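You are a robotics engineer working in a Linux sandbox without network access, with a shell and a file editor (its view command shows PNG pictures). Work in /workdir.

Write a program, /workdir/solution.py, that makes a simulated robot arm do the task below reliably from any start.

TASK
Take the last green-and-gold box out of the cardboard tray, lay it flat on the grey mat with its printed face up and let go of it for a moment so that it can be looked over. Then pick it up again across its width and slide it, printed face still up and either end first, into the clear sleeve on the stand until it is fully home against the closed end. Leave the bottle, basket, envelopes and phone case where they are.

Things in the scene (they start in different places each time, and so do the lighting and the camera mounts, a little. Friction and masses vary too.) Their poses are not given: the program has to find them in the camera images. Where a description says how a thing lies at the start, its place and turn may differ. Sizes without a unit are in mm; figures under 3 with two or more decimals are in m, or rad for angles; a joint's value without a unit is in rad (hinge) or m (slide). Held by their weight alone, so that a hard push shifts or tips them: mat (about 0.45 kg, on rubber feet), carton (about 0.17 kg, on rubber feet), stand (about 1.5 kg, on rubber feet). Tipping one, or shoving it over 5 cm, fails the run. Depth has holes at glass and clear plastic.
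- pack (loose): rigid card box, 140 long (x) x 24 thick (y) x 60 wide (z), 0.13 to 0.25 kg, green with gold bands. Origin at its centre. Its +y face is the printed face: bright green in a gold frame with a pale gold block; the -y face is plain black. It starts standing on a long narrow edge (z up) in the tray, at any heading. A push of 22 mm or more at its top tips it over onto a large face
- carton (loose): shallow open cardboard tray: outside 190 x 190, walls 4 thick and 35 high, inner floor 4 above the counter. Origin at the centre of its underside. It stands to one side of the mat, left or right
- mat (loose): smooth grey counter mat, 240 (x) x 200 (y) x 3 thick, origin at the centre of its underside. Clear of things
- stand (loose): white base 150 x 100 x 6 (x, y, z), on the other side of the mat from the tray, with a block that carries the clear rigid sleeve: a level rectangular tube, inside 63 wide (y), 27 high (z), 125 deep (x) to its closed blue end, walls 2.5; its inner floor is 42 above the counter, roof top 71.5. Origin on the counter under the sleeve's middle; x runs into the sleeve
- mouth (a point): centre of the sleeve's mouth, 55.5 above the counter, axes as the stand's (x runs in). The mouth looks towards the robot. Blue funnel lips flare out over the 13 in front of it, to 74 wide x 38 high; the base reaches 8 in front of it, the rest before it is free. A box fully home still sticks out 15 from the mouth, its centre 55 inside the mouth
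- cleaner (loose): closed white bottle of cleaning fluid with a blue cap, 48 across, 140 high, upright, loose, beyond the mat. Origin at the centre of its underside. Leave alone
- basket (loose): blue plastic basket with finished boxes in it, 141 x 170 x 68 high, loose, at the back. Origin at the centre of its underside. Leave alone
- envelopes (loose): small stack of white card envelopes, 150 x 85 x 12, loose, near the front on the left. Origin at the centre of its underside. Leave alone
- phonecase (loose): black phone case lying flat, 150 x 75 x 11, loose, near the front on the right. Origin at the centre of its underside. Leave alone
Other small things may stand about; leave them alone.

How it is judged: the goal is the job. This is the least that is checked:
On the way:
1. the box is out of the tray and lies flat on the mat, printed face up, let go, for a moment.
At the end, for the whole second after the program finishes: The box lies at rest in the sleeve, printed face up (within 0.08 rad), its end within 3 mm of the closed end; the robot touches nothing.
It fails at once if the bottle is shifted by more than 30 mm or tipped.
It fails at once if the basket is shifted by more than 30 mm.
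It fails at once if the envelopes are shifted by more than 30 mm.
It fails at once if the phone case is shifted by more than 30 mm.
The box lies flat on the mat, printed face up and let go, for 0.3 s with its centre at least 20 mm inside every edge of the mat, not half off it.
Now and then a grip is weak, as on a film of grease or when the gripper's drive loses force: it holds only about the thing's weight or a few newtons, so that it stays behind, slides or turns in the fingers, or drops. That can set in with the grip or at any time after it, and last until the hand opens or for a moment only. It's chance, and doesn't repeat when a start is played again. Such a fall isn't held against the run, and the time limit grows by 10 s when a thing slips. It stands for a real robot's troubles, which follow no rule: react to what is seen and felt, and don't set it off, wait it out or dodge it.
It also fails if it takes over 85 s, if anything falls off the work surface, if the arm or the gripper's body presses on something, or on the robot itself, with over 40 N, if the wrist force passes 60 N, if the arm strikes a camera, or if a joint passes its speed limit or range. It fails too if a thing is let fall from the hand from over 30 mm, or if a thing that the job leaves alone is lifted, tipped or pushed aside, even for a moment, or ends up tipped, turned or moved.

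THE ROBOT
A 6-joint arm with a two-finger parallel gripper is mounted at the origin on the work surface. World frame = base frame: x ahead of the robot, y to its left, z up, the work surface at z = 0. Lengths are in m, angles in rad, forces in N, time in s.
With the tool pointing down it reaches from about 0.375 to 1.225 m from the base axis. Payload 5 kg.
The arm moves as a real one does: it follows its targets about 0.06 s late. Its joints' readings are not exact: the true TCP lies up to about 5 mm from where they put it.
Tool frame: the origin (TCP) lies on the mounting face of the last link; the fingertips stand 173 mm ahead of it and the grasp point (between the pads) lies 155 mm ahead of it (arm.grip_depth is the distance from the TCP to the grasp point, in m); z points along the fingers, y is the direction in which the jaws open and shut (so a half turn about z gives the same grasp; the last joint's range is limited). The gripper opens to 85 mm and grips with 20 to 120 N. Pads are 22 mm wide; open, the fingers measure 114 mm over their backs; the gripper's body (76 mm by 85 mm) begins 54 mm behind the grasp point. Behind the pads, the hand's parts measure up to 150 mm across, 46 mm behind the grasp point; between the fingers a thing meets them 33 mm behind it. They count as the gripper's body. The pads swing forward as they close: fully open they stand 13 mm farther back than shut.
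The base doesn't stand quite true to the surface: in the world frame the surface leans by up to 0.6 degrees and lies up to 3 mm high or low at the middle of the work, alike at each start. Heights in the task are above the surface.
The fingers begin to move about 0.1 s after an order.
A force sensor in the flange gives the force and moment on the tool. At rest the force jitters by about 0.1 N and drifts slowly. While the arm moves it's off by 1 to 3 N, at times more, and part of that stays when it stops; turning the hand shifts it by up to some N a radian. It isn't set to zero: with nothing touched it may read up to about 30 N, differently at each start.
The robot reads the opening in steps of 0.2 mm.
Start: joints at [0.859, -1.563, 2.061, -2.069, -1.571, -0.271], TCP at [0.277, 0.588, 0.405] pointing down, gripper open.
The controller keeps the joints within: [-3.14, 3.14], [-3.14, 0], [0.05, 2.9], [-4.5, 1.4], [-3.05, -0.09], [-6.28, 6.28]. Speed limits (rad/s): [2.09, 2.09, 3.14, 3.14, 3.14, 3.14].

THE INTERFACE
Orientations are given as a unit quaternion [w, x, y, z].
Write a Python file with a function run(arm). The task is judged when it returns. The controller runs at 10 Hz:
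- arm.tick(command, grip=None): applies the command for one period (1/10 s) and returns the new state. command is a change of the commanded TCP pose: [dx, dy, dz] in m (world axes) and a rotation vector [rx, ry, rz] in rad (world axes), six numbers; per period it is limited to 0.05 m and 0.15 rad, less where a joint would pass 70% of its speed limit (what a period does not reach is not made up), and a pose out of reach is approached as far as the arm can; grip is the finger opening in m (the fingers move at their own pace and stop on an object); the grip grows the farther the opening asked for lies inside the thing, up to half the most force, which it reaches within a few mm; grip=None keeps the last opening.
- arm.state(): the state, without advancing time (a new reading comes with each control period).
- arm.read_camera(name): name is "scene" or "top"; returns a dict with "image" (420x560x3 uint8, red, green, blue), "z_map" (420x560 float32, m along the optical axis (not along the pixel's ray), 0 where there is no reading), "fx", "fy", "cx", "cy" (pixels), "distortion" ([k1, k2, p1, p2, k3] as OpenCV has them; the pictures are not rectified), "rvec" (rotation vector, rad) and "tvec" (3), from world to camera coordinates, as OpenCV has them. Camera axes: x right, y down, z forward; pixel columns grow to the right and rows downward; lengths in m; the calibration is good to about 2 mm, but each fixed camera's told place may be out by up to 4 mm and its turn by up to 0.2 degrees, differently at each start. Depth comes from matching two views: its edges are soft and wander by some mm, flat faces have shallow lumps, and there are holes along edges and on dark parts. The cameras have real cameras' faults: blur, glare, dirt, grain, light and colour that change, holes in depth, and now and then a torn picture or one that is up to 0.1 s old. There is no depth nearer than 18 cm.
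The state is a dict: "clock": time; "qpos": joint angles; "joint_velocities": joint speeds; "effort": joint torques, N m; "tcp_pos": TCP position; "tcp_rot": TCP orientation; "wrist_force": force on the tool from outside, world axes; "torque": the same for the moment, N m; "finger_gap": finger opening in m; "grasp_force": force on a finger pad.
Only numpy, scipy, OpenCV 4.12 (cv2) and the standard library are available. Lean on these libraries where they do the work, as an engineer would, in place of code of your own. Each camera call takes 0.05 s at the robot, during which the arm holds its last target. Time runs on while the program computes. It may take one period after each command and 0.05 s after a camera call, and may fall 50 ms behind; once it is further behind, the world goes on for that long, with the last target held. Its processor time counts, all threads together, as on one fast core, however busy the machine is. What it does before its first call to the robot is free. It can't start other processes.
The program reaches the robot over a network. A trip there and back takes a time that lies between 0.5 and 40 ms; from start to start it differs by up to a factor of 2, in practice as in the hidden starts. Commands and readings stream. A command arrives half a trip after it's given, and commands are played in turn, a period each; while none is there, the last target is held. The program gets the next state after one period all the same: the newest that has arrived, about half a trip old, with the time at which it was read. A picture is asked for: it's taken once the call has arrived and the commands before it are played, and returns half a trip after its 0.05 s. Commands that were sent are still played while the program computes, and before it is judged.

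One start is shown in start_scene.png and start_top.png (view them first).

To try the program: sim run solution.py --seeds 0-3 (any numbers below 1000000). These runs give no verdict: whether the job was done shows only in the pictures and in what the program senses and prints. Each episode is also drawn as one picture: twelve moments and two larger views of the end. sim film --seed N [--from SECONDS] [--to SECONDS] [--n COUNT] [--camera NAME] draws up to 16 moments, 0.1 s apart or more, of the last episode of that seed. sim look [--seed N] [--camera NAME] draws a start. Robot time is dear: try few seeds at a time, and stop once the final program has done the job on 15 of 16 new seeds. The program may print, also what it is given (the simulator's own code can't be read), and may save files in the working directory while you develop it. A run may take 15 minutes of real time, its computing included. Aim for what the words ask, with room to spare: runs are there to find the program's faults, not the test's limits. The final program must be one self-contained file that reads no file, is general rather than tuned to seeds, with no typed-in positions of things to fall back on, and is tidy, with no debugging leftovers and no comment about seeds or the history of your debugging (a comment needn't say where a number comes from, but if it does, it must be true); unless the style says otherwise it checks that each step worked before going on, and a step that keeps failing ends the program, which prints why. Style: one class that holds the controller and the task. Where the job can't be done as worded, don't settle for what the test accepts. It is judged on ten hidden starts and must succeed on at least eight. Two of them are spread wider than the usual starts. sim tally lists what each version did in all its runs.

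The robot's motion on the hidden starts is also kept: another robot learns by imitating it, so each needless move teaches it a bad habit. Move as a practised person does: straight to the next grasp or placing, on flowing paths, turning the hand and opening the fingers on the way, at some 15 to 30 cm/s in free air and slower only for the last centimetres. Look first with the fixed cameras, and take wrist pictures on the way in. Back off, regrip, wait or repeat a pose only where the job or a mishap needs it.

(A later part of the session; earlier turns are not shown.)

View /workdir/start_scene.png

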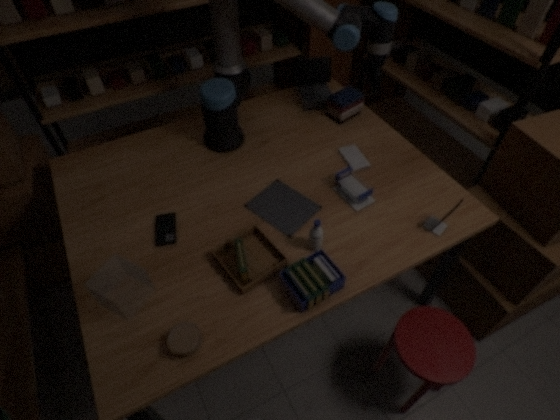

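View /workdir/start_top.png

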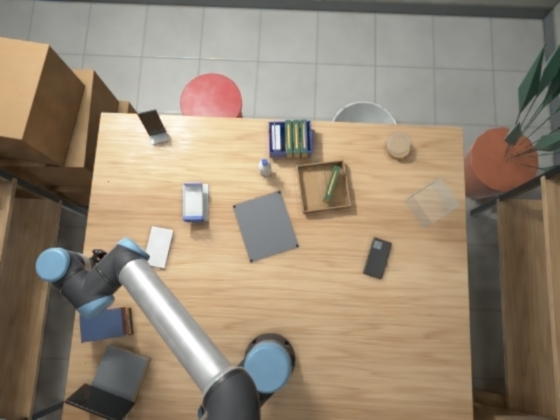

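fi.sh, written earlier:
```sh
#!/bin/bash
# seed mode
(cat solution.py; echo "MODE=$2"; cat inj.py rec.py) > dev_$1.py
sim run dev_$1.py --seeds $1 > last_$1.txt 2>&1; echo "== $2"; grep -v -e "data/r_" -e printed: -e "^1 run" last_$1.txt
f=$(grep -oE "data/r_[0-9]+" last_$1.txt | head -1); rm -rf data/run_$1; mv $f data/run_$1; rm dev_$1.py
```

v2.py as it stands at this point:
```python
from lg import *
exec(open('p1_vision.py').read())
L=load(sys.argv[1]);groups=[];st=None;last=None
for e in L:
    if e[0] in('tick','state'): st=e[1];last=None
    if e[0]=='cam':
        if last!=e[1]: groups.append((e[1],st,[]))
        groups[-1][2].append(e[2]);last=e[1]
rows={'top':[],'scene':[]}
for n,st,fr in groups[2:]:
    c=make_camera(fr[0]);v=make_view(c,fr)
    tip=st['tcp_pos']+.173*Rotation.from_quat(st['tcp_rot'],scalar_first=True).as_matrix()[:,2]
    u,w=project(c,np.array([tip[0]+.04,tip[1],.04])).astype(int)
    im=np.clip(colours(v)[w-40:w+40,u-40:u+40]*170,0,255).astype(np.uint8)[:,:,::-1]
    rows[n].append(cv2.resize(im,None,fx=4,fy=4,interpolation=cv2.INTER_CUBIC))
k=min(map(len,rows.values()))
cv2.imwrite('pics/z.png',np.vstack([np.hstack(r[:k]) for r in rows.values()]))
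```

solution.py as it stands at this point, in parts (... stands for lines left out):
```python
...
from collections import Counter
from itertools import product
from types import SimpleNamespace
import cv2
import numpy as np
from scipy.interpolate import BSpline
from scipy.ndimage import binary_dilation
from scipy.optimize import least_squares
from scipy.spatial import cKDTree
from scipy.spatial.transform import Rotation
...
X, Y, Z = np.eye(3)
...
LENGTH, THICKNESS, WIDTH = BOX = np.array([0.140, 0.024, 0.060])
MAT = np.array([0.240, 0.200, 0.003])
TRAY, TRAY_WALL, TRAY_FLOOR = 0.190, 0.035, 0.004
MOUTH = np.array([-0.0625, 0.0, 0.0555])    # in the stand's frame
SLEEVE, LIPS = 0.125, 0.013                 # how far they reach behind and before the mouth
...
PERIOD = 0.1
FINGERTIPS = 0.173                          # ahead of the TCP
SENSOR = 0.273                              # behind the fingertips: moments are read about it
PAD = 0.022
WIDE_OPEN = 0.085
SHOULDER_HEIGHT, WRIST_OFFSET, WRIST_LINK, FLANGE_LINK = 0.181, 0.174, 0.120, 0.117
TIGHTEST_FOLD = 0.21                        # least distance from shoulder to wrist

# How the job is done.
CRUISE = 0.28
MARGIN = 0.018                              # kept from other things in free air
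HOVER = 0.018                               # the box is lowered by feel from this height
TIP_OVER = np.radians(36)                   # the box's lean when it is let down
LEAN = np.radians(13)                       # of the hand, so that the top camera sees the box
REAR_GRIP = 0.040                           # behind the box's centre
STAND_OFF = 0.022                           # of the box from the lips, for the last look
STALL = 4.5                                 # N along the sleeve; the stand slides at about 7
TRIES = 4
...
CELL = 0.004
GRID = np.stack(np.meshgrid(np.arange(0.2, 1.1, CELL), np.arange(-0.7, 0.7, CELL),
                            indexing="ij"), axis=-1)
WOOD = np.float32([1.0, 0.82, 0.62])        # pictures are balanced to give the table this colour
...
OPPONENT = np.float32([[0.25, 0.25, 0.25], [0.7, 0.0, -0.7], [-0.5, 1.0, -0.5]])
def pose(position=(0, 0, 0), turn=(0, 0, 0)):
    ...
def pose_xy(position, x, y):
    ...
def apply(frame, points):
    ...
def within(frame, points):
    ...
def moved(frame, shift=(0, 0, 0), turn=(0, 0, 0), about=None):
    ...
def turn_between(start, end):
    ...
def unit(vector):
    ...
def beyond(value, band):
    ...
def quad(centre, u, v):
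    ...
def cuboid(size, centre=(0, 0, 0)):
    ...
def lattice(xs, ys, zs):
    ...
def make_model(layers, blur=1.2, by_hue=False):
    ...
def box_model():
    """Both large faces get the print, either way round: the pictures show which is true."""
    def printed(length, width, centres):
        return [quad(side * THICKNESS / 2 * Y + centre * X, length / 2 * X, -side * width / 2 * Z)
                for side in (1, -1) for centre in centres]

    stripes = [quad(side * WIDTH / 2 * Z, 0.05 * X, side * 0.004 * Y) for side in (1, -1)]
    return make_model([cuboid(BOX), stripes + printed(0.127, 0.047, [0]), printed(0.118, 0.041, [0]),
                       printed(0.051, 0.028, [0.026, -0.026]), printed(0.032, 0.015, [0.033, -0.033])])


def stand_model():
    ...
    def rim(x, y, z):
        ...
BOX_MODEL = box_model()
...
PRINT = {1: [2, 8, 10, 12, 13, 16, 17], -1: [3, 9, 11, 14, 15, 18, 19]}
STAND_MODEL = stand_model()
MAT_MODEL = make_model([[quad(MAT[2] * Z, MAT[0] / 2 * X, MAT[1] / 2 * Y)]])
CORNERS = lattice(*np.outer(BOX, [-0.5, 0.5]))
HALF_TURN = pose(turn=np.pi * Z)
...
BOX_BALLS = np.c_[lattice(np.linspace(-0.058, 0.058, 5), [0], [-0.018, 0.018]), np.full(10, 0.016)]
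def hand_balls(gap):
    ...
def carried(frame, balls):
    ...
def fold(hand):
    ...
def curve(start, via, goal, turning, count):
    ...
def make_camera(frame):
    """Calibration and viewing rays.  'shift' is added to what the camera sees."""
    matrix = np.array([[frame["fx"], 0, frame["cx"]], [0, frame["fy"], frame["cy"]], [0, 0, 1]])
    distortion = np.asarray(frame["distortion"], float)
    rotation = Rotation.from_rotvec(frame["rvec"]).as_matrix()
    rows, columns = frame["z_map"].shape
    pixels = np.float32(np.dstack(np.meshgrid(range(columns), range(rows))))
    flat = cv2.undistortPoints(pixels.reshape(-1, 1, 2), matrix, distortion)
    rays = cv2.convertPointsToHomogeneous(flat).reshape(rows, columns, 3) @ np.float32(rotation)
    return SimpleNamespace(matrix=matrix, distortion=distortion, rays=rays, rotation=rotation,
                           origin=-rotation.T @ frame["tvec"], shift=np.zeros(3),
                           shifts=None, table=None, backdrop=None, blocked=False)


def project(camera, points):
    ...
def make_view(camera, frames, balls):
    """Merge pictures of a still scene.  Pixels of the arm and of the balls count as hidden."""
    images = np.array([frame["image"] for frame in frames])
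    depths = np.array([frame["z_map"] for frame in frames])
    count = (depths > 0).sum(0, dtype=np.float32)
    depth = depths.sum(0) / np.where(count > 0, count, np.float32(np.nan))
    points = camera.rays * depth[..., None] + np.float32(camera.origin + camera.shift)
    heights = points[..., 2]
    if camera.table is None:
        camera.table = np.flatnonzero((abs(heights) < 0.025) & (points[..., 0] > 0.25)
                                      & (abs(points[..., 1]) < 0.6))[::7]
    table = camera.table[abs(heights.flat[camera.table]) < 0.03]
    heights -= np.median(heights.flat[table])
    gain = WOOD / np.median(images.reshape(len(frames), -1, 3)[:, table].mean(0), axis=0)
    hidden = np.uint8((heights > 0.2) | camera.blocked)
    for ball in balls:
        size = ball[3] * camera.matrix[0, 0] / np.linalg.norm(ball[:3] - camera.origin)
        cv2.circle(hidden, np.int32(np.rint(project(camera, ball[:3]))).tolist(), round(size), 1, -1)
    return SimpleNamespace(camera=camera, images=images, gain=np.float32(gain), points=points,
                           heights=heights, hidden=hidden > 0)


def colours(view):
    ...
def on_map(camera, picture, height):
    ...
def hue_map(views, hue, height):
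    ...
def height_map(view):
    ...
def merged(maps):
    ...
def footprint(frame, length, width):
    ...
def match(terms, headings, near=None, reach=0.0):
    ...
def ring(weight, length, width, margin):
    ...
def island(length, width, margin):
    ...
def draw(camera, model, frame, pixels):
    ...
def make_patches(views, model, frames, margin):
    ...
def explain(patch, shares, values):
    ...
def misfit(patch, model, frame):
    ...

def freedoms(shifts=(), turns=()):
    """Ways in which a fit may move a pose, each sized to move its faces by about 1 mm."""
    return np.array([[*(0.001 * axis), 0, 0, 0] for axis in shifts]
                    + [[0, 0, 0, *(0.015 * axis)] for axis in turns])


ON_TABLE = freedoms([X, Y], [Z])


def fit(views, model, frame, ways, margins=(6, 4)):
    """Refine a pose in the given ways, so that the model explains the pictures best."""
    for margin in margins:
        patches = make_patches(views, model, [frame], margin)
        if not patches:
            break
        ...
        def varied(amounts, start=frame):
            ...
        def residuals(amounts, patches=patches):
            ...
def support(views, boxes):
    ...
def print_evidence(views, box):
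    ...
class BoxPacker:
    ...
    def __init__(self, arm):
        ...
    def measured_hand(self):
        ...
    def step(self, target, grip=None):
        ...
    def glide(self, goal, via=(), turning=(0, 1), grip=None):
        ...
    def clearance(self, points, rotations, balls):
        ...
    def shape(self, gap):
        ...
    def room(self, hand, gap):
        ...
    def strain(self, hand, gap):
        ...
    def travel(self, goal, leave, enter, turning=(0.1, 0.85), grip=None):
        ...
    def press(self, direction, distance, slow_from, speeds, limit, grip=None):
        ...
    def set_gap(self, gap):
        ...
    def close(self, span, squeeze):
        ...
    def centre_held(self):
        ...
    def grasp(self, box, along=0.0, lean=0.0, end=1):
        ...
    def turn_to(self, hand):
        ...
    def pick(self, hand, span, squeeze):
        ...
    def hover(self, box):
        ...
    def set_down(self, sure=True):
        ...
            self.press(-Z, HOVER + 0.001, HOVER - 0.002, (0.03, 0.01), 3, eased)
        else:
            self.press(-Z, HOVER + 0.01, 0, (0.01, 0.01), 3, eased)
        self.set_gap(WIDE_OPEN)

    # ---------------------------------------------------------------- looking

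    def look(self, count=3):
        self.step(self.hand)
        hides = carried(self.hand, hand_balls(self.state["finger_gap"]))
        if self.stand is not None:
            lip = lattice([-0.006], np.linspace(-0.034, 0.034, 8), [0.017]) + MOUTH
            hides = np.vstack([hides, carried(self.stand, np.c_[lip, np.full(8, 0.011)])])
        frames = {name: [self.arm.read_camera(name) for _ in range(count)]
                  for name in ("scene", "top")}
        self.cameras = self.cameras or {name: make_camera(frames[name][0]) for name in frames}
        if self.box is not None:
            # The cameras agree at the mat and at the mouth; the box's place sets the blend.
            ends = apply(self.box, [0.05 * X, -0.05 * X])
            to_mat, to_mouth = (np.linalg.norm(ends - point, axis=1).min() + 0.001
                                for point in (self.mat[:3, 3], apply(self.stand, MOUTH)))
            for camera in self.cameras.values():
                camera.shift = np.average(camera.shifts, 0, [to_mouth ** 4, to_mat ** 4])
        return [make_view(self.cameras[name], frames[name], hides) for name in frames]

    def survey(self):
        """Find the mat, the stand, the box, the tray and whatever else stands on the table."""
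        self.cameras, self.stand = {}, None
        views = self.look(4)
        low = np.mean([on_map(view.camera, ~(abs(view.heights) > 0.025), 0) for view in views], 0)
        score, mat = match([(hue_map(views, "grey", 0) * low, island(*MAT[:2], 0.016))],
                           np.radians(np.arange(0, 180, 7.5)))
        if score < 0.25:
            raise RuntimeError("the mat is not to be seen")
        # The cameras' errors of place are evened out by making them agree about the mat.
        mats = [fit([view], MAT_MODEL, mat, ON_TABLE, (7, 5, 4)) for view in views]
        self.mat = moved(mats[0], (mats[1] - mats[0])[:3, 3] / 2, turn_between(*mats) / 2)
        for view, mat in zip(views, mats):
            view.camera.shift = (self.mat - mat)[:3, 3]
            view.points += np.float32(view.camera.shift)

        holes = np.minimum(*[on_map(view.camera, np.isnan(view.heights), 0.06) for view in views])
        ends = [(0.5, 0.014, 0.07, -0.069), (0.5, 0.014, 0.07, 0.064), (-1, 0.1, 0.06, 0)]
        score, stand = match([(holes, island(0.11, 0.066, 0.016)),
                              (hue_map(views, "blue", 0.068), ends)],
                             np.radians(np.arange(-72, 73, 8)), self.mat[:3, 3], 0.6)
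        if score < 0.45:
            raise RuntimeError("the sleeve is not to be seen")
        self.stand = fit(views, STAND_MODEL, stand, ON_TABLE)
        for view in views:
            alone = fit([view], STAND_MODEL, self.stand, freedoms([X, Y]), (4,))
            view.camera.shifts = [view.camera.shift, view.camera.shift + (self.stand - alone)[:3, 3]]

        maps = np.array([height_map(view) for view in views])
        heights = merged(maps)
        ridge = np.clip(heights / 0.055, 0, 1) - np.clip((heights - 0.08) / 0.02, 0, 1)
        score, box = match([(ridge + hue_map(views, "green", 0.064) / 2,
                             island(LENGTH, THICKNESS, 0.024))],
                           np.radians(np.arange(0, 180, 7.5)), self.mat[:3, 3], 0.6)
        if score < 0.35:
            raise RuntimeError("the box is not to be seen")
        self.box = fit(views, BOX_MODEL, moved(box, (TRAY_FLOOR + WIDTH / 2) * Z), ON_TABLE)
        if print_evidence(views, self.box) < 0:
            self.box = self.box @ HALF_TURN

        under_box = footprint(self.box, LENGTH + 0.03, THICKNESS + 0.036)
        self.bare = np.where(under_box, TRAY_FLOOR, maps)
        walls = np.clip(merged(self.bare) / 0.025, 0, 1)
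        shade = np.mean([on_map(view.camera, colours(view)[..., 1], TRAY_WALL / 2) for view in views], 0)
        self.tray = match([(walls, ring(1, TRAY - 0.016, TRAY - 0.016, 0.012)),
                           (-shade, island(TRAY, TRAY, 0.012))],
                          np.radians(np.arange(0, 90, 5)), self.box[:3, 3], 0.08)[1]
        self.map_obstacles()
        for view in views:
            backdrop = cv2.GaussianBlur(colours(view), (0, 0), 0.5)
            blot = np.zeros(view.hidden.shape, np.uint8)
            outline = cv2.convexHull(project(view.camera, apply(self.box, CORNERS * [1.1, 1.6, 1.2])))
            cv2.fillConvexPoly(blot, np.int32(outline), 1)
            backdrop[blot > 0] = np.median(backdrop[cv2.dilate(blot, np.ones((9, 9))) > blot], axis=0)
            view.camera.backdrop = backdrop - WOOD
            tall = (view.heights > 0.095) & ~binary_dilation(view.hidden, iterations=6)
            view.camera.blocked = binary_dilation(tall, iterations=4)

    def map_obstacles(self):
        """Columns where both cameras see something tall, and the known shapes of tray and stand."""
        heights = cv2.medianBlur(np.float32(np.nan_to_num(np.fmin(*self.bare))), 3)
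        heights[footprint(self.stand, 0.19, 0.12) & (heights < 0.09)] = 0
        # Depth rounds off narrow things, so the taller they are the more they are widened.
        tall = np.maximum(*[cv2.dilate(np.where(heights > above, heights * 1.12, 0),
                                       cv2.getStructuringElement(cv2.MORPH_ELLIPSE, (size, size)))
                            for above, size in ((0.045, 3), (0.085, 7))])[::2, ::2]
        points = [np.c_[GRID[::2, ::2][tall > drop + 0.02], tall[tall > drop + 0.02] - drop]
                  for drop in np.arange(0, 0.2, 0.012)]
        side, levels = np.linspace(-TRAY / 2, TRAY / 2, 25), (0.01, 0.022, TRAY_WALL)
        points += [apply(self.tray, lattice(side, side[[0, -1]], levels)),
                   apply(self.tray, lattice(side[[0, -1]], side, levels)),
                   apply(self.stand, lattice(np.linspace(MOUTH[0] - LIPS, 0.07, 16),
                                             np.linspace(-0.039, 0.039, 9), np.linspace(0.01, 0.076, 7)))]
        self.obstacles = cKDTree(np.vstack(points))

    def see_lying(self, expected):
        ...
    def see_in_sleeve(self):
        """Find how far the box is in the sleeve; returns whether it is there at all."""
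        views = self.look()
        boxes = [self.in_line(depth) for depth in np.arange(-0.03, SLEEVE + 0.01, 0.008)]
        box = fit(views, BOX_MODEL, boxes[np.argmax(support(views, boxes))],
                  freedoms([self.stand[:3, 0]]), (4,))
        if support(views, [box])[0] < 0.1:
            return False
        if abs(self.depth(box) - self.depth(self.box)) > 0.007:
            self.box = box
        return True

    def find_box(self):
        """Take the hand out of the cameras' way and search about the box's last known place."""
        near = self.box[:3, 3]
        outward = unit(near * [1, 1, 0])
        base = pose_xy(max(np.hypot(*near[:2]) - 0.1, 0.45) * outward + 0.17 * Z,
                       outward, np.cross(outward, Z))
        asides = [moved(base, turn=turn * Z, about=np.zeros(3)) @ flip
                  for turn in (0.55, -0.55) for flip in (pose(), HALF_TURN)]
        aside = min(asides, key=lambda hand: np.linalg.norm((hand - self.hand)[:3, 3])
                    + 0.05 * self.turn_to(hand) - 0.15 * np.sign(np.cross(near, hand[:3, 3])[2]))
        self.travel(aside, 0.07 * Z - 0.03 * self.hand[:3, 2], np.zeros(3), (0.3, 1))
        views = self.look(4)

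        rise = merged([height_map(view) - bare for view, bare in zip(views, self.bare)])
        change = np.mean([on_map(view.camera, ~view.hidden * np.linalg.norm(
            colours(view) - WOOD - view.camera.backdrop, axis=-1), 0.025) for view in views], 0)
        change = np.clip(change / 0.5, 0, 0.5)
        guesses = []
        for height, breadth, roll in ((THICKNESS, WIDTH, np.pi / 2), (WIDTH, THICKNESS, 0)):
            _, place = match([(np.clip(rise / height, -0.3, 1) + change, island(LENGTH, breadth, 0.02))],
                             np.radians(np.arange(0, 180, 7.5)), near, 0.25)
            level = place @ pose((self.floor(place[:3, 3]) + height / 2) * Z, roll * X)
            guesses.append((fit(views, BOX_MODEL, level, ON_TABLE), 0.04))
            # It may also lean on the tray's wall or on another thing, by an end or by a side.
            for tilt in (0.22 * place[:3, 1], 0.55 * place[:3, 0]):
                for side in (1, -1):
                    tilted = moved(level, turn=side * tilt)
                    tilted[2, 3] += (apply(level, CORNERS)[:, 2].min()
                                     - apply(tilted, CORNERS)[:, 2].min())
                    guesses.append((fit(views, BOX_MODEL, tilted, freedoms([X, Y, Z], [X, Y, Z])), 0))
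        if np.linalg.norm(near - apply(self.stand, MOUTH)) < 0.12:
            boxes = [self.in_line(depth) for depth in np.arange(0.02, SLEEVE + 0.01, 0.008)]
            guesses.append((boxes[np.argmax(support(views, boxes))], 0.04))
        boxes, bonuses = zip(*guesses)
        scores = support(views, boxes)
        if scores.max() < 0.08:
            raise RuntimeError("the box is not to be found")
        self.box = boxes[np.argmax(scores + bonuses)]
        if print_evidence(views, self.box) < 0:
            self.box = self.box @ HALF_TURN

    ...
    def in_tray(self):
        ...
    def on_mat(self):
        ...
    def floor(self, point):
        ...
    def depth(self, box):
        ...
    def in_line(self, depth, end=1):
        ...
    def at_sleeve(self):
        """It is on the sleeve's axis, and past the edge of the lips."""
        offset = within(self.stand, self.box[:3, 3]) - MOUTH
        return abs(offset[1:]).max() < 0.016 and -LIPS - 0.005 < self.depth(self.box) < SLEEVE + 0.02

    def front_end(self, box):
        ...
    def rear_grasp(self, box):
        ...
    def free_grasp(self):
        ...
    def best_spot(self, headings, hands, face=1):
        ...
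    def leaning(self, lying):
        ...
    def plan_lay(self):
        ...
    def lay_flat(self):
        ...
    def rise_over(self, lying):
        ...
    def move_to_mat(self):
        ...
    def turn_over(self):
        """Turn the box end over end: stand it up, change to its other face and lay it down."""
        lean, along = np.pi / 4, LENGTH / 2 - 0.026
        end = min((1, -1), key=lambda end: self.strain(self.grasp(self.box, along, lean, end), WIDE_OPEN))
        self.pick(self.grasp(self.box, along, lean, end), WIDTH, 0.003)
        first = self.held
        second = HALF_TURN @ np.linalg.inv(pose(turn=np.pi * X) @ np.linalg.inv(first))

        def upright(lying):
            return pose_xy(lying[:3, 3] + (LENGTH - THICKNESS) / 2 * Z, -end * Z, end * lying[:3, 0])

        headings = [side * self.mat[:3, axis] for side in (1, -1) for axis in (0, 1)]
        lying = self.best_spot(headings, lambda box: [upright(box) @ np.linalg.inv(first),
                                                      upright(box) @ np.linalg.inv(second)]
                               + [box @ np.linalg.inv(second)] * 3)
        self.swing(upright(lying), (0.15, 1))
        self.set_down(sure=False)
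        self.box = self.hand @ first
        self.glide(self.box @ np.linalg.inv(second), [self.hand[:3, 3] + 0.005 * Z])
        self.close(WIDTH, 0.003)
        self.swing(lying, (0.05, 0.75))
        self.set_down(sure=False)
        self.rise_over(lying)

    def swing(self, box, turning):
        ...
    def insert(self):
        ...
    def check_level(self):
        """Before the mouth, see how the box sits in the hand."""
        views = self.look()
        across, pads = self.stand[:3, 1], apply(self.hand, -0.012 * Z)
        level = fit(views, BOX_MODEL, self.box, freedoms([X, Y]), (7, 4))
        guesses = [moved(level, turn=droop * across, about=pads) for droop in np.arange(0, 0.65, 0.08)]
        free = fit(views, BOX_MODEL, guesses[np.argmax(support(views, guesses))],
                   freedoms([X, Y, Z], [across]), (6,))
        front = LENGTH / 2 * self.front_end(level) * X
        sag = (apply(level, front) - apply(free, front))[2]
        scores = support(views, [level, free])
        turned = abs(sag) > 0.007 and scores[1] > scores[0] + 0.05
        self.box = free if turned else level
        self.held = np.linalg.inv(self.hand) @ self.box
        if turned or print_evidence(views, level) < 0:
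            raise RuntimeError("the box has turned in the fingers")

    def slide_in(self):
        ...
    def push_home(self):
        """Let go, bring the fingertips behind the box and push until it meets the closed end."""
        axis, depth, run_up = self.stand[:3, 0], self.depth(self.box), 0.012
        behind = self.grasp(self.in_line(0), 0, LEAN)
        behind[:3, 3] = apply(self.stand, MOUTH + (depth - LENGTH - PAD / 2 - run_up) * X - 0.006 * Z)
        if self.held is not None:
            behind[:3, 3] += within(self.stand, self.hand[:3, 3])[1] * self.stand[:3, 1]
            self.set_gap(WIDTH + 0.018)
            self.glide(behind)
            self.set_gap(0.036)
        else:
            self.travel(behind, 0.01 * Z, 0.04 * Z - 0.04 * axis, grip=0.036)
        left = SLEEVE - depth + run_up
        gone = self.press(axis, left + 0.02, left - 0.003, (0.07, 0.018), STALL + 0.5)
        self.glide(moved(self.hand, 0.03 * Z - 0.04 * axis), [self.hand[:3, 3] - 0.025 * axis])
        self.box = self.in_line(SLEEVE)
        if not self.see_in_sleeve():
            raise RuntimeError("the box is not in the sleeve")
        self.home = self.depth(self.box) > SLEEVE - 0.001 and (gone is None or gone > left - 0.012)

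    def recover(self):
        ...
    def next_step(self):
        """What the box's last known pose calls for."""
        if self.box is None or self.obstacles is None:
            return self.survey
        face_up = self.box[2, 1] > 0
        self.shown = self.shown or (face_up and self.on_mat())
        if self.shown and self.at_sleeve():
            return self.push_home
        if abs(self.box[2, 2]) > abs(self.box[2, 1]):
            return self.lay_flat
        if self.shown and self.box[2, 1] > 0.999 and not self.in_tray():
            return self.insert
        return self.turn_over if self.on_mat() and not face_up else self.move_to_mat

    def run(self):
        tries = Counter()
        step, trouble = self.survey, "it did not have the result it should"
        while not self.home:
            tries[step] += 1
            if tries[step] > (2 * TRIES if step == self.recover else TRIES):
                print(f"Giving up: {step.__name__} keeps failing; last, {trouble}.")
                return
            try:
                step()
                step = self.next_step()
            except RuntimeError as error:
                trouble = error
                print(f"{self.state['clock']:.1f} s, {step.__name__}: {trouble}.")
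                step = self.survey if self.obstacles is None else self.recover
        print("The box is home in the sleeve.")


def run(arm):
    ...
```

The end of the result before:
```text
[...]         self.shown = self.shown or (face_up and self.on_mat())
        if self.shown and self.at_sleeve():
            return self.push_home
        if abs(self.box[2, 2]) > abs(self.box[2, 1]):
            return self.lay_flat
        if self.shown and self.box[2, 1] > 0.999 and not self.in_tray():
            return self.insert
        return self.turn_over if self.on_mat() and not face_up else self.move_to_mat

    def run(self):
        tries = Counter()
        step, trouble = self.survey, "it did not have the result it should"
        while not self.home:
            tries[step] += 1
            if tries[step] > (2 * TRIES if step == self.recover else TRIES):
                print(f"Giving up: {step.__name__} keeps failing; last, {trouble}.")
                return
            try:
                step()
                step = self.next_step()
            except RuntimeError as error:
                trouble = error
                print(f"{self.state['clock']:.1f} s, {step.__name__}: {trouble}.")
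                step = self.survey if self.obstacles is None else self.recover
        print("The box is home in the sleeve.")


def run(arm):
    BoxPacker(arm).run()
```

```bash
cd /workdir; python3 - <<'E'
exec(open('ed.py').read())
rep('''        views = self.look(4)
        low =''','''        views = self.look(4)
        self.find_mat(views)
        self.find_stand(views)
        maps = np.array([height_map(view) for view in views])
        self.find_standing_box(views, merged(maps))
        under_box = footprint(self.box, LENGTH + 0.03, THICKNESS + 0.036)
        self.bare = np.where(under_box, TRAY_FLOOR, maps)
        self.find_tray(views)
        self.map_obstacles()
        for view in views:
            self.keep_backdrop(view)

    def find_mat(self, views):
        low =''')
rep('''        holes = np.minimum''','''    def find_stand(self, views):
        """The sleeve is a hole in the depth with blue at both ends."""
        holes = np.minimum''')
rep('''            view.camera.shifts = [view.camera.shift, view.camera.shift + (self.stand - alone)[:3, 3]]

        maps = np.array([height_map(view) for view in views])
        heights = merged(maps)
''','''            at_mat = view.camera.shift
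            view.camera.shifts = [at_mat, at_mat + (self.stand - alone)[:3, 3]]

    def find_standing_box(self, views, heights):
        """It is a green ridge that stands by itself, unlike the boxes in the basket."""
''')
between('''        under_box = footprint(self.box, LENGTH + 0.03, THICKNESS + 0.036)
        self.bare = np.where(under_box, TRAY_FLOOR, maps)
        walls''','    def map_obstacles','''    def find_tray(self, views):
        """It is a dark square with low walls, around the box."""
        walls = np.clip(merged(self.bare) / 0.025, 0, 1)
        light = np.mean([on_map(view.camera, colours(view)[..., 1], TRAY_WALL / 2)
                         for view in views], 0)
        self.tray = match([(walls, ring(1, TRAY - 0.016, TRAY - 0.016, 0.012)),
                           (-light, island(TRAY, TRAY, 0.012))],
                          np.radians(np.arange(0, 90, 5)), self.box[:3, 3], 0.08)[1]

    def keep_backdrop(self, view):
        """Keep the picture, the box painted out, as the background of later fits."""
        backdrop = cv2.GaussianBlur(colours(view), (0, 0), 0.5)
        blot = np.zeros(view.hidden.shape, np.uint8)
        corners = project(view.camera, apply(self.box, CORNERS * [1.1, 1.6, 1.2]))
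        cv2.fillConvexPoly(blot, np.int32(cv2.convexHull(corners)), 1)
        around = cv2.dilate(blot, np.ones((9, 9))) > blot
        backdrop[blot > 0] = np.median(backdrop[around], axis=0)
        view.camera.backdrop = backdrop - WOOD
        tall = (view.heights > 0.095) & ~binary_dilation(view.hidden, iterations=6)
        view.camera.blocked = binary_dilation(tall, iterations=4)

''')
rep('''    return make_model([cuboid(BOX), stripes + printed(0.127, 0.047, [0]), printed(0.118, 0.041, [0]),
                       printed(0.051, 0.028, [0.026, -0.026]), printed(0.032, 0.015, [0.033, -0.033])])''',
'''    frame, panel = printed(0.127, 0.047, [0]), printed(0.118, 0.041, [0])
    gold, dark = printed(0.051, 0.028, [0.026, -0.026]), printed(0.032, 0.015, [0.033, -0.033])
    return make_model([cuboid(BOX), stripes + frame, panel, gold, dark])''')
rep('''        cv2.circle(hidden, np.int32(np.rint(project(camera, ball[:3]))).tolist(), round(size), 1, -1)''',
'''        centre = np.int32(np.rint(project(camera, ball[:3])))
        cv2.circle(hidden, centre.tolist(), round(size), 1, -1)''')
rep('''        points += [apply(self.tray''','''        sleeve = lattice(np.linspace(MOUTH[0] - LIPS, 0.07, 16), np.linspace(-0.039, 0.039, 9),
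                         np.linspace(0.01, 0.076, 7))
        points += [apply(self.tray''')
between("                   apply(self.stand, lattice(np.linspace(MOUTH","        self.obstacles = cKD","                   apply(self.stand, sleeve)]\n")
rep('''            _, place = match([(np.clip(rise / height, -0.3, 1) + change, island(LENGTH, breadth, 0.02))],
''','''            evidence = np.clip(rise / height, -0.3, 1) + change
            _, place = match([(evidence, island(LENGTH, breadth, 0.02))],
''')
rep("guesses.append((fit(views, BOX_MODEL, tilted, freedoms([X, Y, Z], [X, Y, Z])), 0))","guesses.append((fit(views, BOX_MODEL, tilted, FREE), 0))")
rep("ON_TABLE = freedoms([X, Y], [Z])\n","ON_TABLE = freedoms([X, Y], [Z])\nFREE = freedoms([X, Y, Z], [X, Y, Z])\n")
rep("        guesses = []\n","        guesses = []                        # each a pose and a bonus for being a level one\n")
rep('''        return abs(offset[1:]).max() < 0.016 and -LIPS - 0.005 < self.depth(self.box) < SLEEVE + 0.02''','''        return (abs(offset[1:]).max() < 0.016
                and -LIPS - 0.005 < self.depth(self.box) < SLEEVE + 0.02)''')
rep('''        end = min((1, -1), key=lambda end: self.strain(self.grasp(self.box, along, lean, end), WIDE_OPEN))
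        self.pick(self.grasp(self.box, along, lean, end), WIDTH, 0.003)
        first = self.held
''','''        grasps = {end: self.grasp(self.box, along, lean, end) for end in (1, -1)}
        end = min(grasps, key=lambda end: self.strain(grasps[end], WIDE_OPEN))
        self.pick(grasps[end], WIDTH, 0.003)
        # The box in the hand now, and once the hand has swung over its end to the other face.
        first = self.held
''')
rep('''            return pose_xy(lying[:3, 3] + (LENGTH - THICKNESS) / 2 * Z, -end * Z, end * lying[:3, 0])''','''            centre = lying[:3, 3] + (LENGTH - THICKNESS) / 2 * Z
            return pose_xy(centre, -end * Z, end * lying[:3, 0])''')
rep('''        guesses = [moved(level, turn=droop * across, about=pads) for droop in np.arange(0, 0.65, 0.08)]''','''        guesses = [moved(level, turn=droop * across, about=pads)
                   for droop in np.arange(0, 0.65, 0.08)]''')
rep('''        behind[:3, 3] = apply(self.stand, MOUTH + (depth - LENGTH - PAD / 2 - run_up) * X - 0.006 * Z)''','''        behind[:3, 3] = apply(self.stand, MOUTH + [depth - LENGTH - PAD / 2 - run_up, 0, -0.006])''')
rep('''"""Find how far the box is in the sleeve; returns whether it is there at all."""''','''"""Whether the box is in the sleeve; its pose is corrected if it is clearly off."""''')
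rep('''        if self.box is None or self.obstacles is None:
            return self.survey
''','')
rep('''        step, trouble = self.survey, "it did not have the result it should"
''','''        step, troubles = self.survey, {}
''')
rep('''                print(f"Giving up: {step.__name__} keeps failing; last, {trouble}.")
''','''                why = troubles.get(step, "the box did not end up as it should")
                print(f"Giving up, as {step.__name__} keeps failing: {why}.")
''')
rep('''                trouble = error
                print(f"{self.state['clock']:.1f} s, {step.__name__}: {trouble}.")''','''                troubles[step] = error
                print(f"{self.state['clock']:.1f} s, {step.__name__}: {error}.")''')
rep("    def run(self):\n","    def run(self):\n        \"\"\"Take steps until the box is home, or one of them has been tried too often.\"\"\"\n")
rep("    def look(self, count=3):\n","    def look(self, count=3):\n        \"\"\"Let the arm settle, then take a view with each camera.\"\"\"\n")
rep("TRIES = 4\n","TRIES = 4                                   # of each step\n")
rep("CRUISE = 0.28\n","CRUISE = 0.28                               # speed in free air\n")
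rep('''                           shifts=None, table=None, backdrop=None, blocked=False)''','''                           shifts=None,     # at the mat and at the stand
                           table=None,      # pixels that show the bare table
                           backdrop=None,   # the scene without the box
                           blocked=False)   # pixels behind tall things''')
save()
E
awk 'length>100{print FILENAME": "NR": "length}' solution.py; python3 -m pyflakes solution.py 2>&1 | head -3
cat >> inj.py <<'E'
if MODE[0]=='guess':
    _fs=BoxPacker.find_standing_box
    def fs(s,*a): _fs(s,*a);s.box=s.box@HALF_TURN
    BoxPacker.find_standing_box=fs
    _st2=BoxPacker.step
    def st2(s,t,grip=None):
        if _I['n']==1 and not _I['done'] and grip is not None and .055<grip<.0595: grip=.0599;_I['on']=True
        elif _I['on'] and grip is not None and grip>.07:_I['done']=True
        _st2(s,t,grip)
    BoxPacker.step=st2
E
./fi.sh 22 "('guess',)"; sim film --seed 22 --from 5 --to 14 --n 16
```

```text
== ('guess',)
seed 22: ran (26.15 s, 1.32 s of it while the program computed)
  peaks (forces smoothed over 0.04 s; joint_speed as a share of its limit): {'wrist_N': 14.63, 'joint_speed': 0.47}
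    14.1 s: the grip feels weak; gripping again.
    The box is home in the sleeve.
seed 22 drawn, picture: /workdir/pics/film_53_22.png
picture: /workdir/pics/part_1_22.png
```

View /workdir/pics/part_1_22.png

```bash
cd /workdir; sim run solution.py --seeds 100-107 2>&1 | tee fin1.txt | grep -v -e printed:
```

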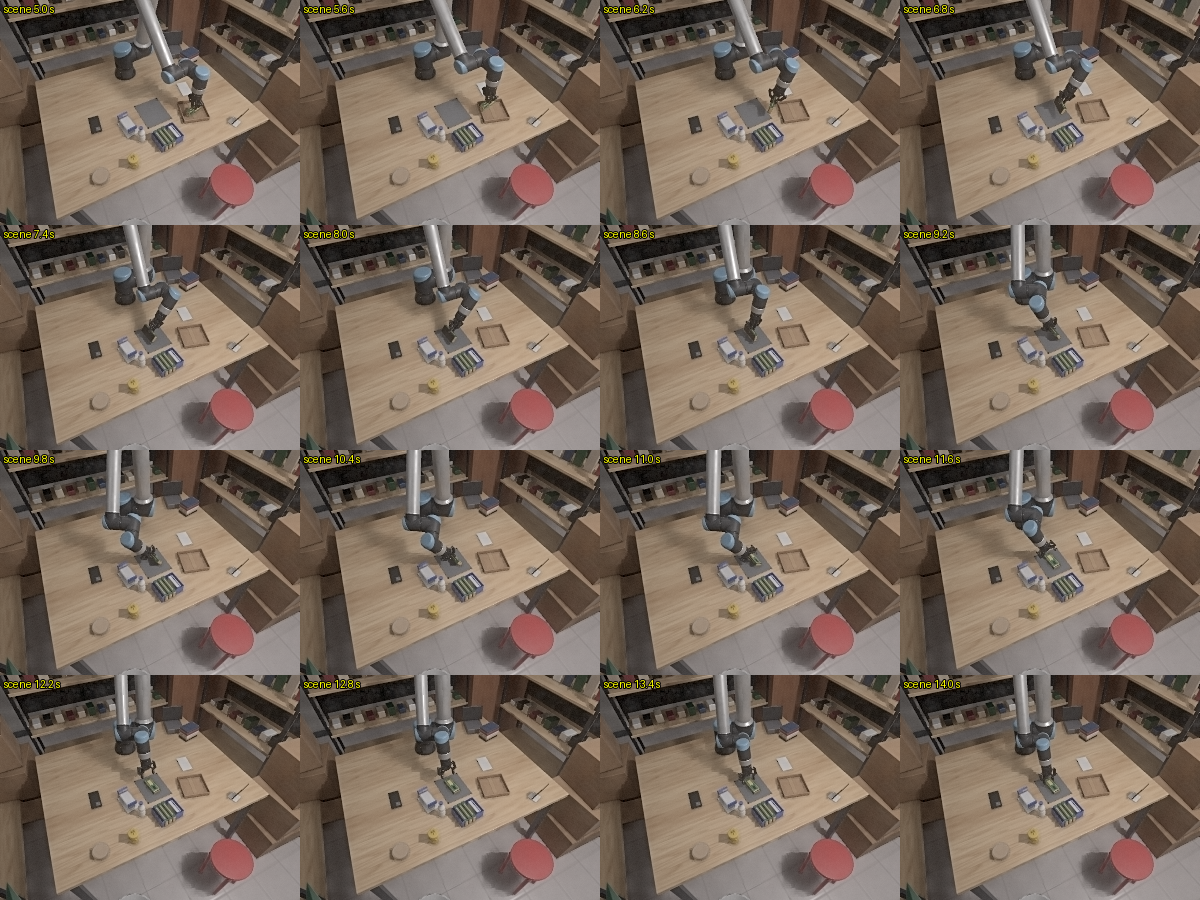

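```text
seed 100: ran (22.66 s, 0.61 s of it while the program computed)
  peaks (forces smoothed over 0.04 s; joint_speed as a share of its limit): {'wrist_N': 18.61, 'joint_speed': 0.32}
    The box is home in the sleeve.
seed 101: ran (22.72 s, 0.46 s of it while the program computed)
  peaks (forces smoothed over 0.04 s; joint_speed as a share of its limit): {'wrist_N': 13.05, 'joint_speed': 0.56}
    The box is home in the sleeve.
seed 102: ran (25.1 s, 0.98 s of it while the program computed)
  peaks (forces smoothed over 0.04 s; joint_speed as a share of its limit): {'wrist_N': 10.33, 'joint_speed': 0.49}
    The box is home in the sleeve.
seed 103: ran (22.63 s, 0.66 s of it while the program computed)
  peaks (forces smoothed over 0.04 s; joint_speed as a share of its limit): {'wrist_N': 21.46, 'joint_speed': 0.5}
    The box is home in the sleeve.
seed 104: ran (23.44 s, 0.68 s of it while the program computed)
  peaks (forces smoothed over 0.04 s; joint_speed as a share of its limit): {'wrist_N': 11.27, 'joint_speed': 0.44}
    The box is home in the sleeve.
seed 105: ran (22.79 s, 0.62 s of it while the program computed)
  peaks (forces smoothed over 0.04 s; joint_speed as a share of its limit): {'wrist_N': 13.59, 'joint_speed': 0.54}
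    The box is home in the sleeve.
seed 106: ran (31.05 s, 0.88 s of it while the program computed)
  peaks (forces smoothed over 0.04 s; joint_speed as a share of its limit): {'wrist_N': 15.75, 'joint_speed': 0.46}
    13.7 s, insert: the box has turned in the fingers.
    The box is home in the sleeve.
seed 107: ran (22.99 s, 0.68 s of it while the program computed)
  peaks (forces smoothed over 0.04 s; joint_speed as a share of its limit): {'wrist_N': 12.72, 'joint_speed': 0.36}
    The box is home in the sleeve.
seed 100 drawn, picture: /workdir/pics/film_61_100.png
seed 101 drawn, picture: /workdir/pics/film_61_101.png
seed 102 drawn, picture: /workdir/pics/film_61_102.png
seed 103 drawn, picture: /workdir/pics/film_61_103.png
seed 104 drawn, picture: /workdir/pics/film_61_104.png
seed 105 drawn, picture: /workdir/pics/film_61_105.png
seed 106 drawn, picture: /workdir/pics/film_61_106.png
seed 107 drawn, picture: /workdir/pics/film_61_107.png
8 run
```

```bash
cd /workdir; cat > ends.py <<'E'
import cv2,numpy as np,re,sys
fs=re.findall(r'picture: (\S+)',open(sys.argv[1]).read());o=[]
for f in fs:
    im=cv2.imread(f)[675:];a=np.hstack([im[130:330,150:450],im[150:350,730:1030]]);a=cv2.resize(a,None,fx=1.6,fy=1.6,interpolation=cv2.INTER_CUBIC)
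    cv2.putText(a,f.split('_')[-1][:-4],(5,20),0,.7,(0,255,255),2);o.append(a)
cv2.imwrite('pics/z.png',np.vstack([np.hstack(o[i:i+2]) for i in range(0,len(o),2)]))
E
python3 ends.py fin1.txt; sim film --seed 106 --from 11.5 --to 13.6 --n 4; cp $(ls -t pics/part_*_106.png | head -1) pics/a.png; python3 -c "
import cv2;im=cv2.imread('pics/a.png');print(im.shape);cv2.imwrite('pics/a.png',cv2.resize(im,None,fx=1.6,fy=1.6,interpolation=cv2.INTER_CUBIC))"
```

View /workdir/pics/z.png

View /workdir/pics/a.png

```text
picture: /workdir/pics/part_2_106.png
(900, 1200, 3)
```

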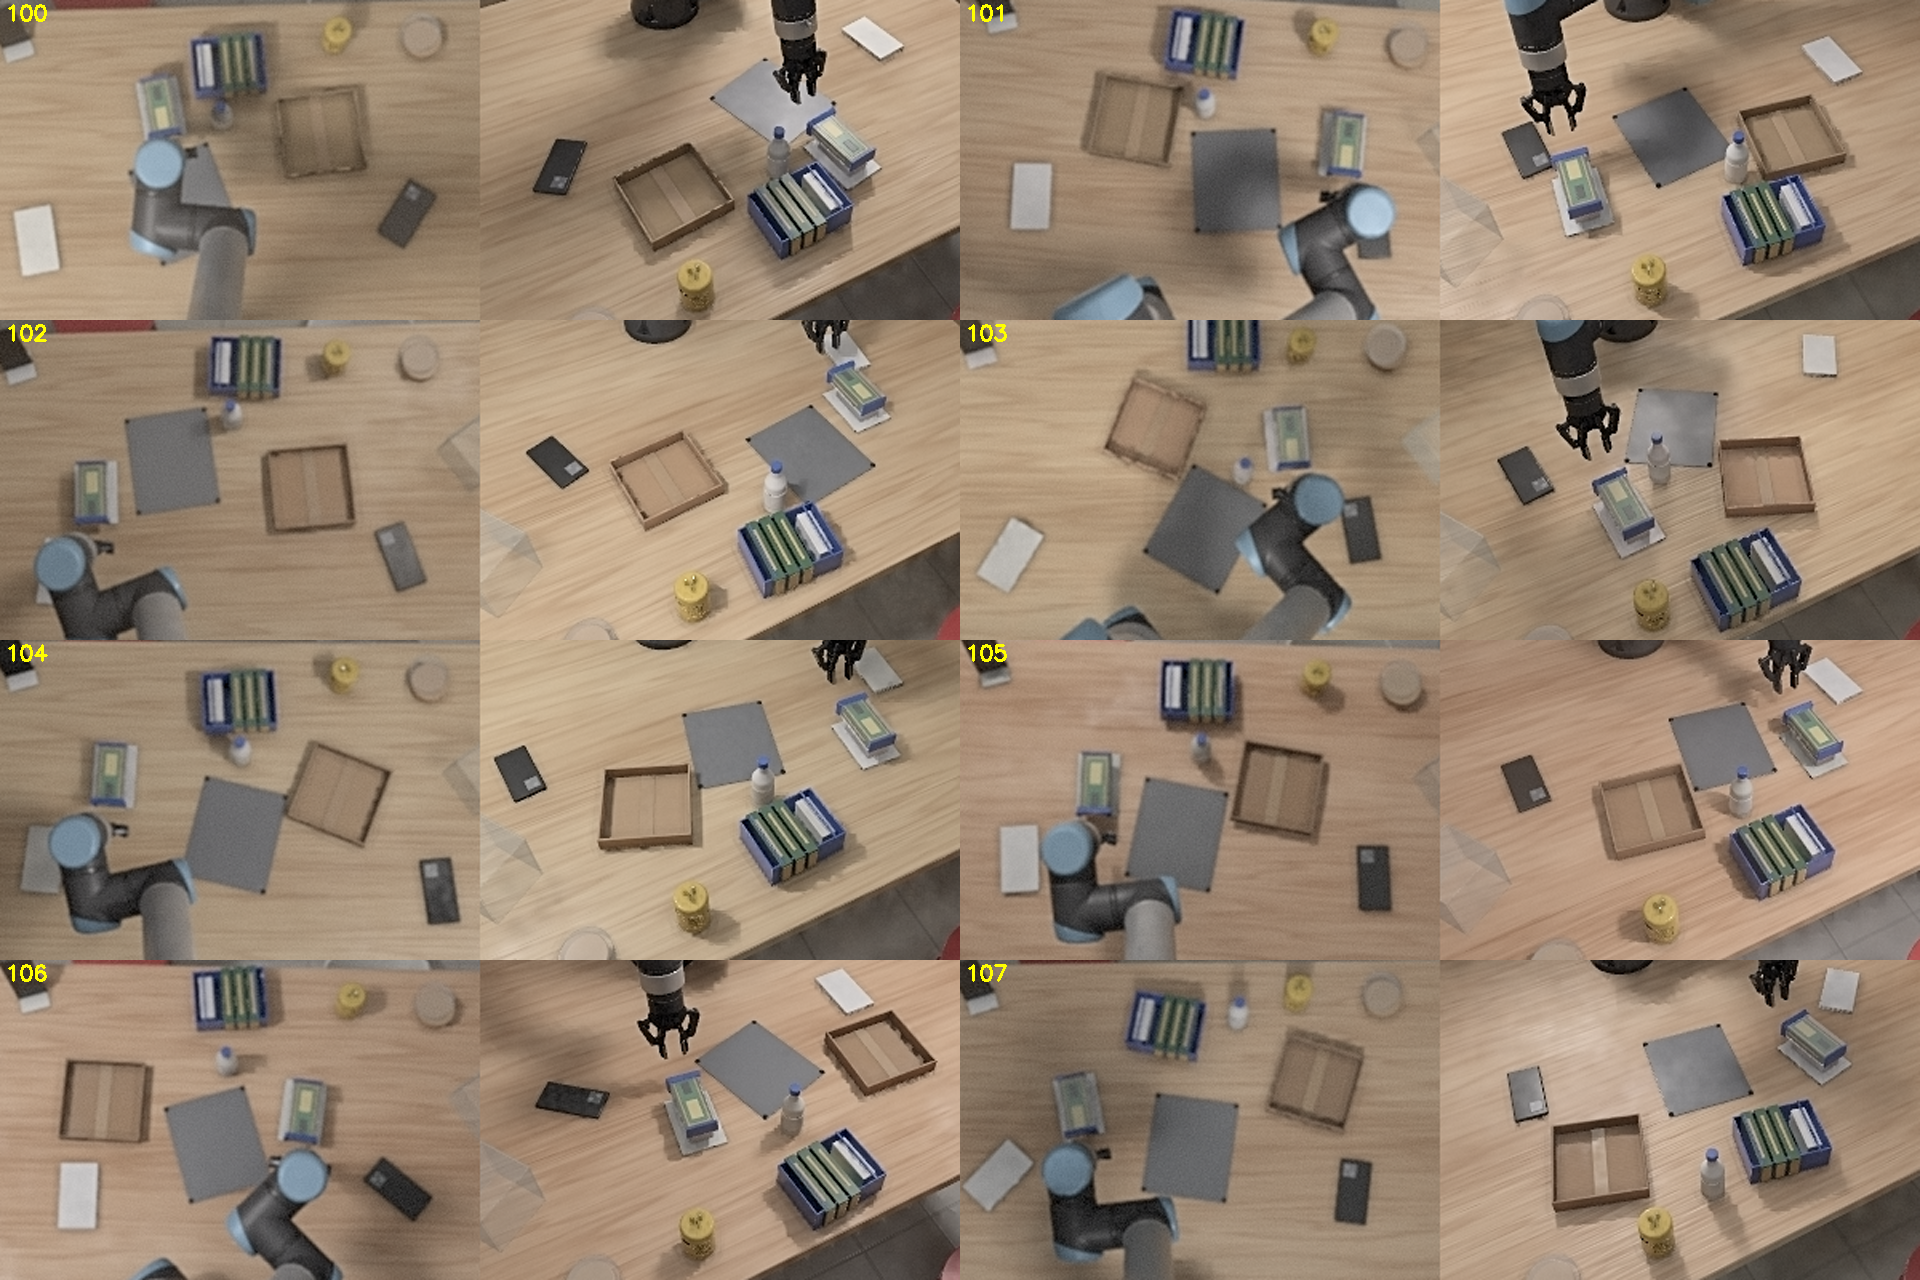

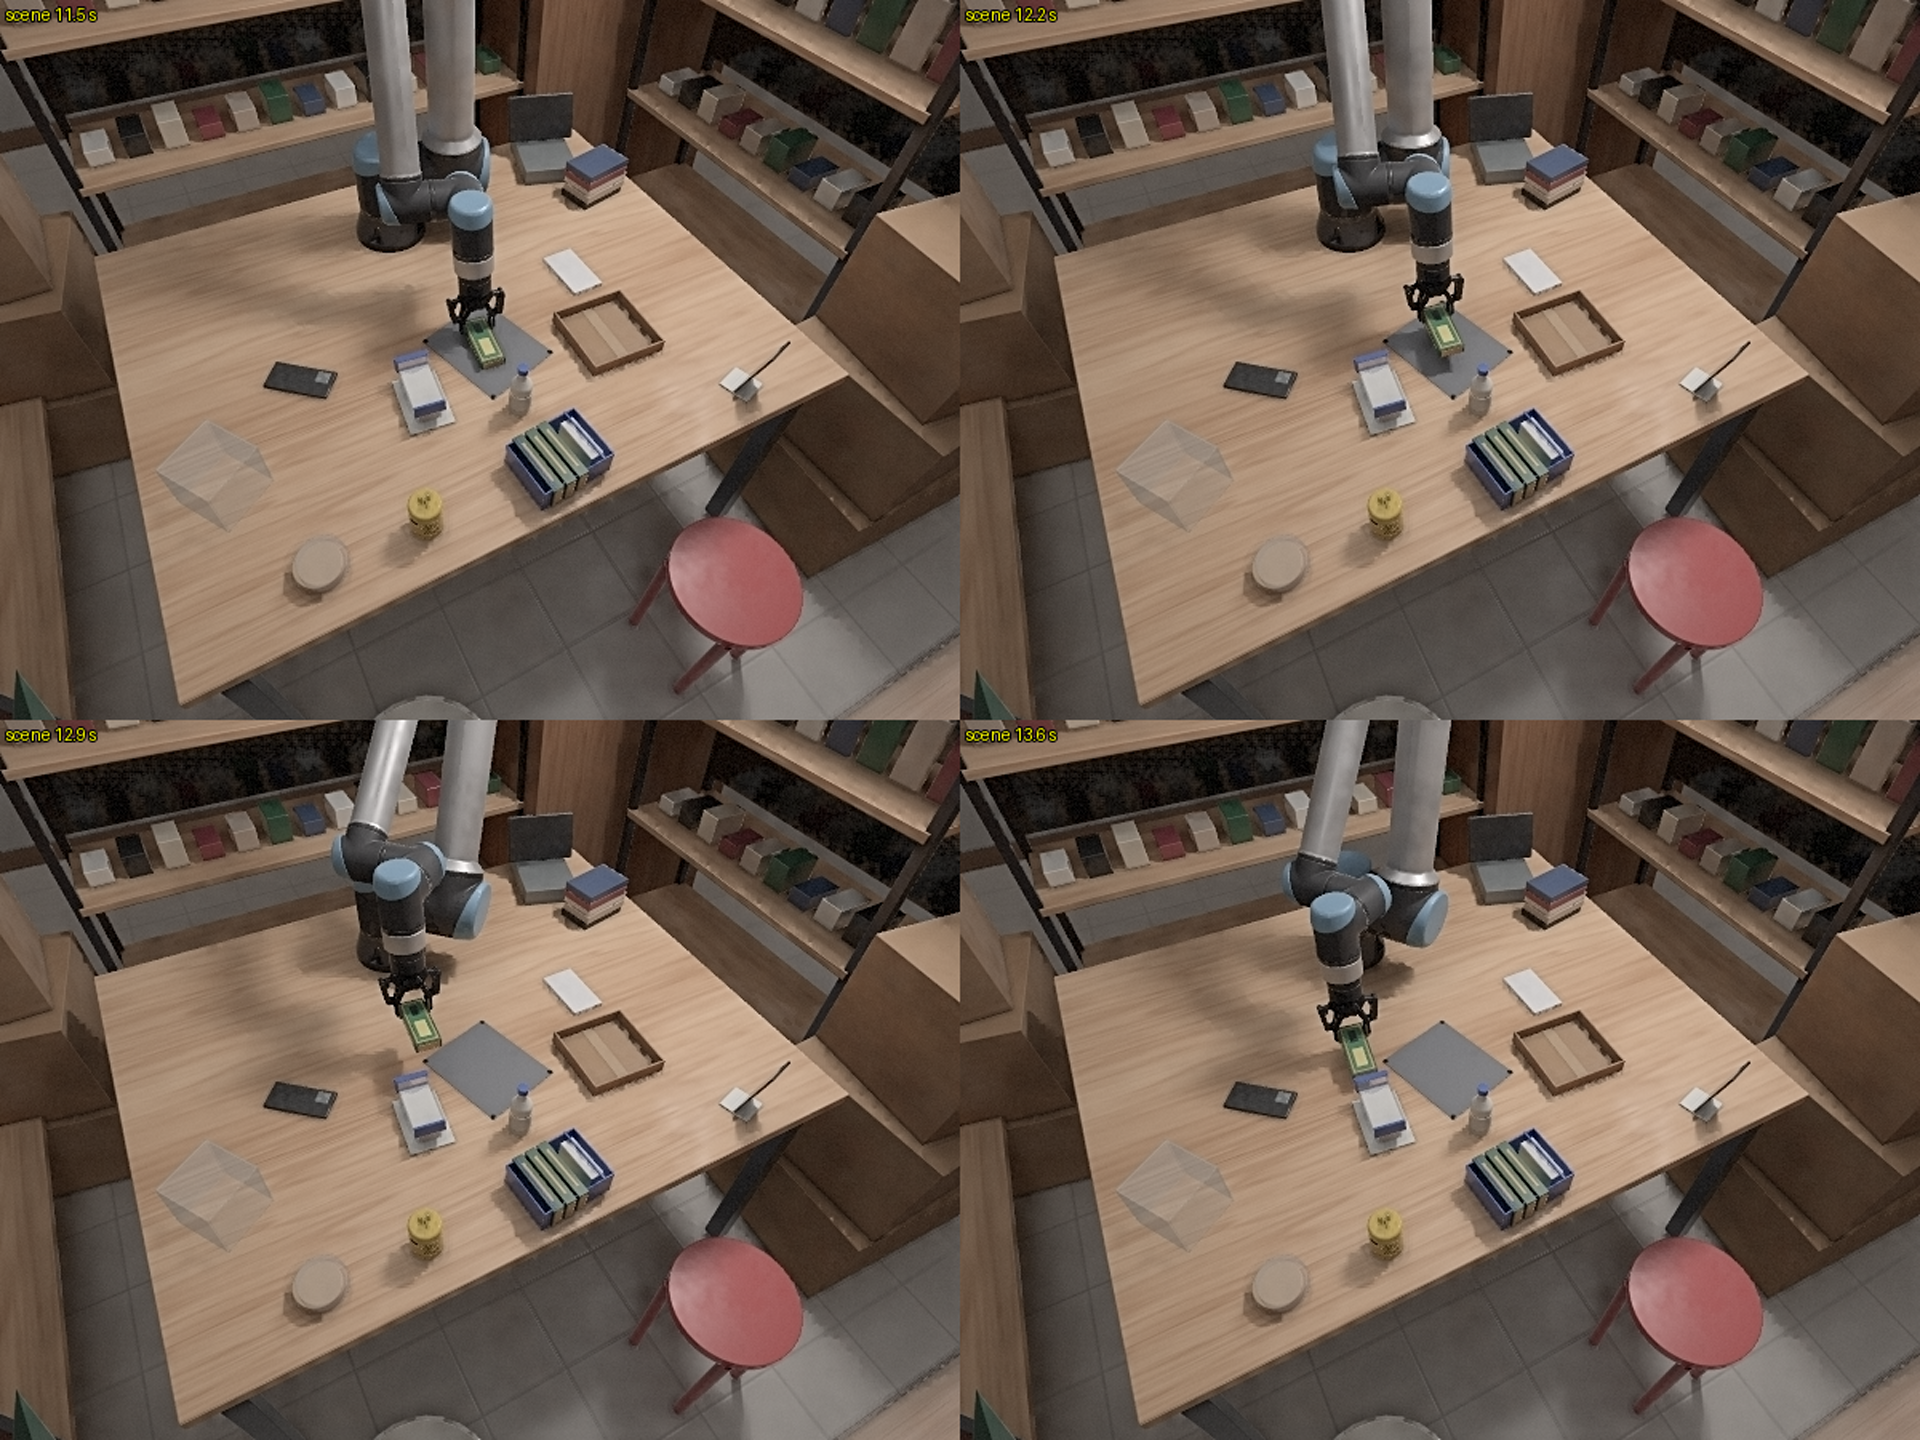

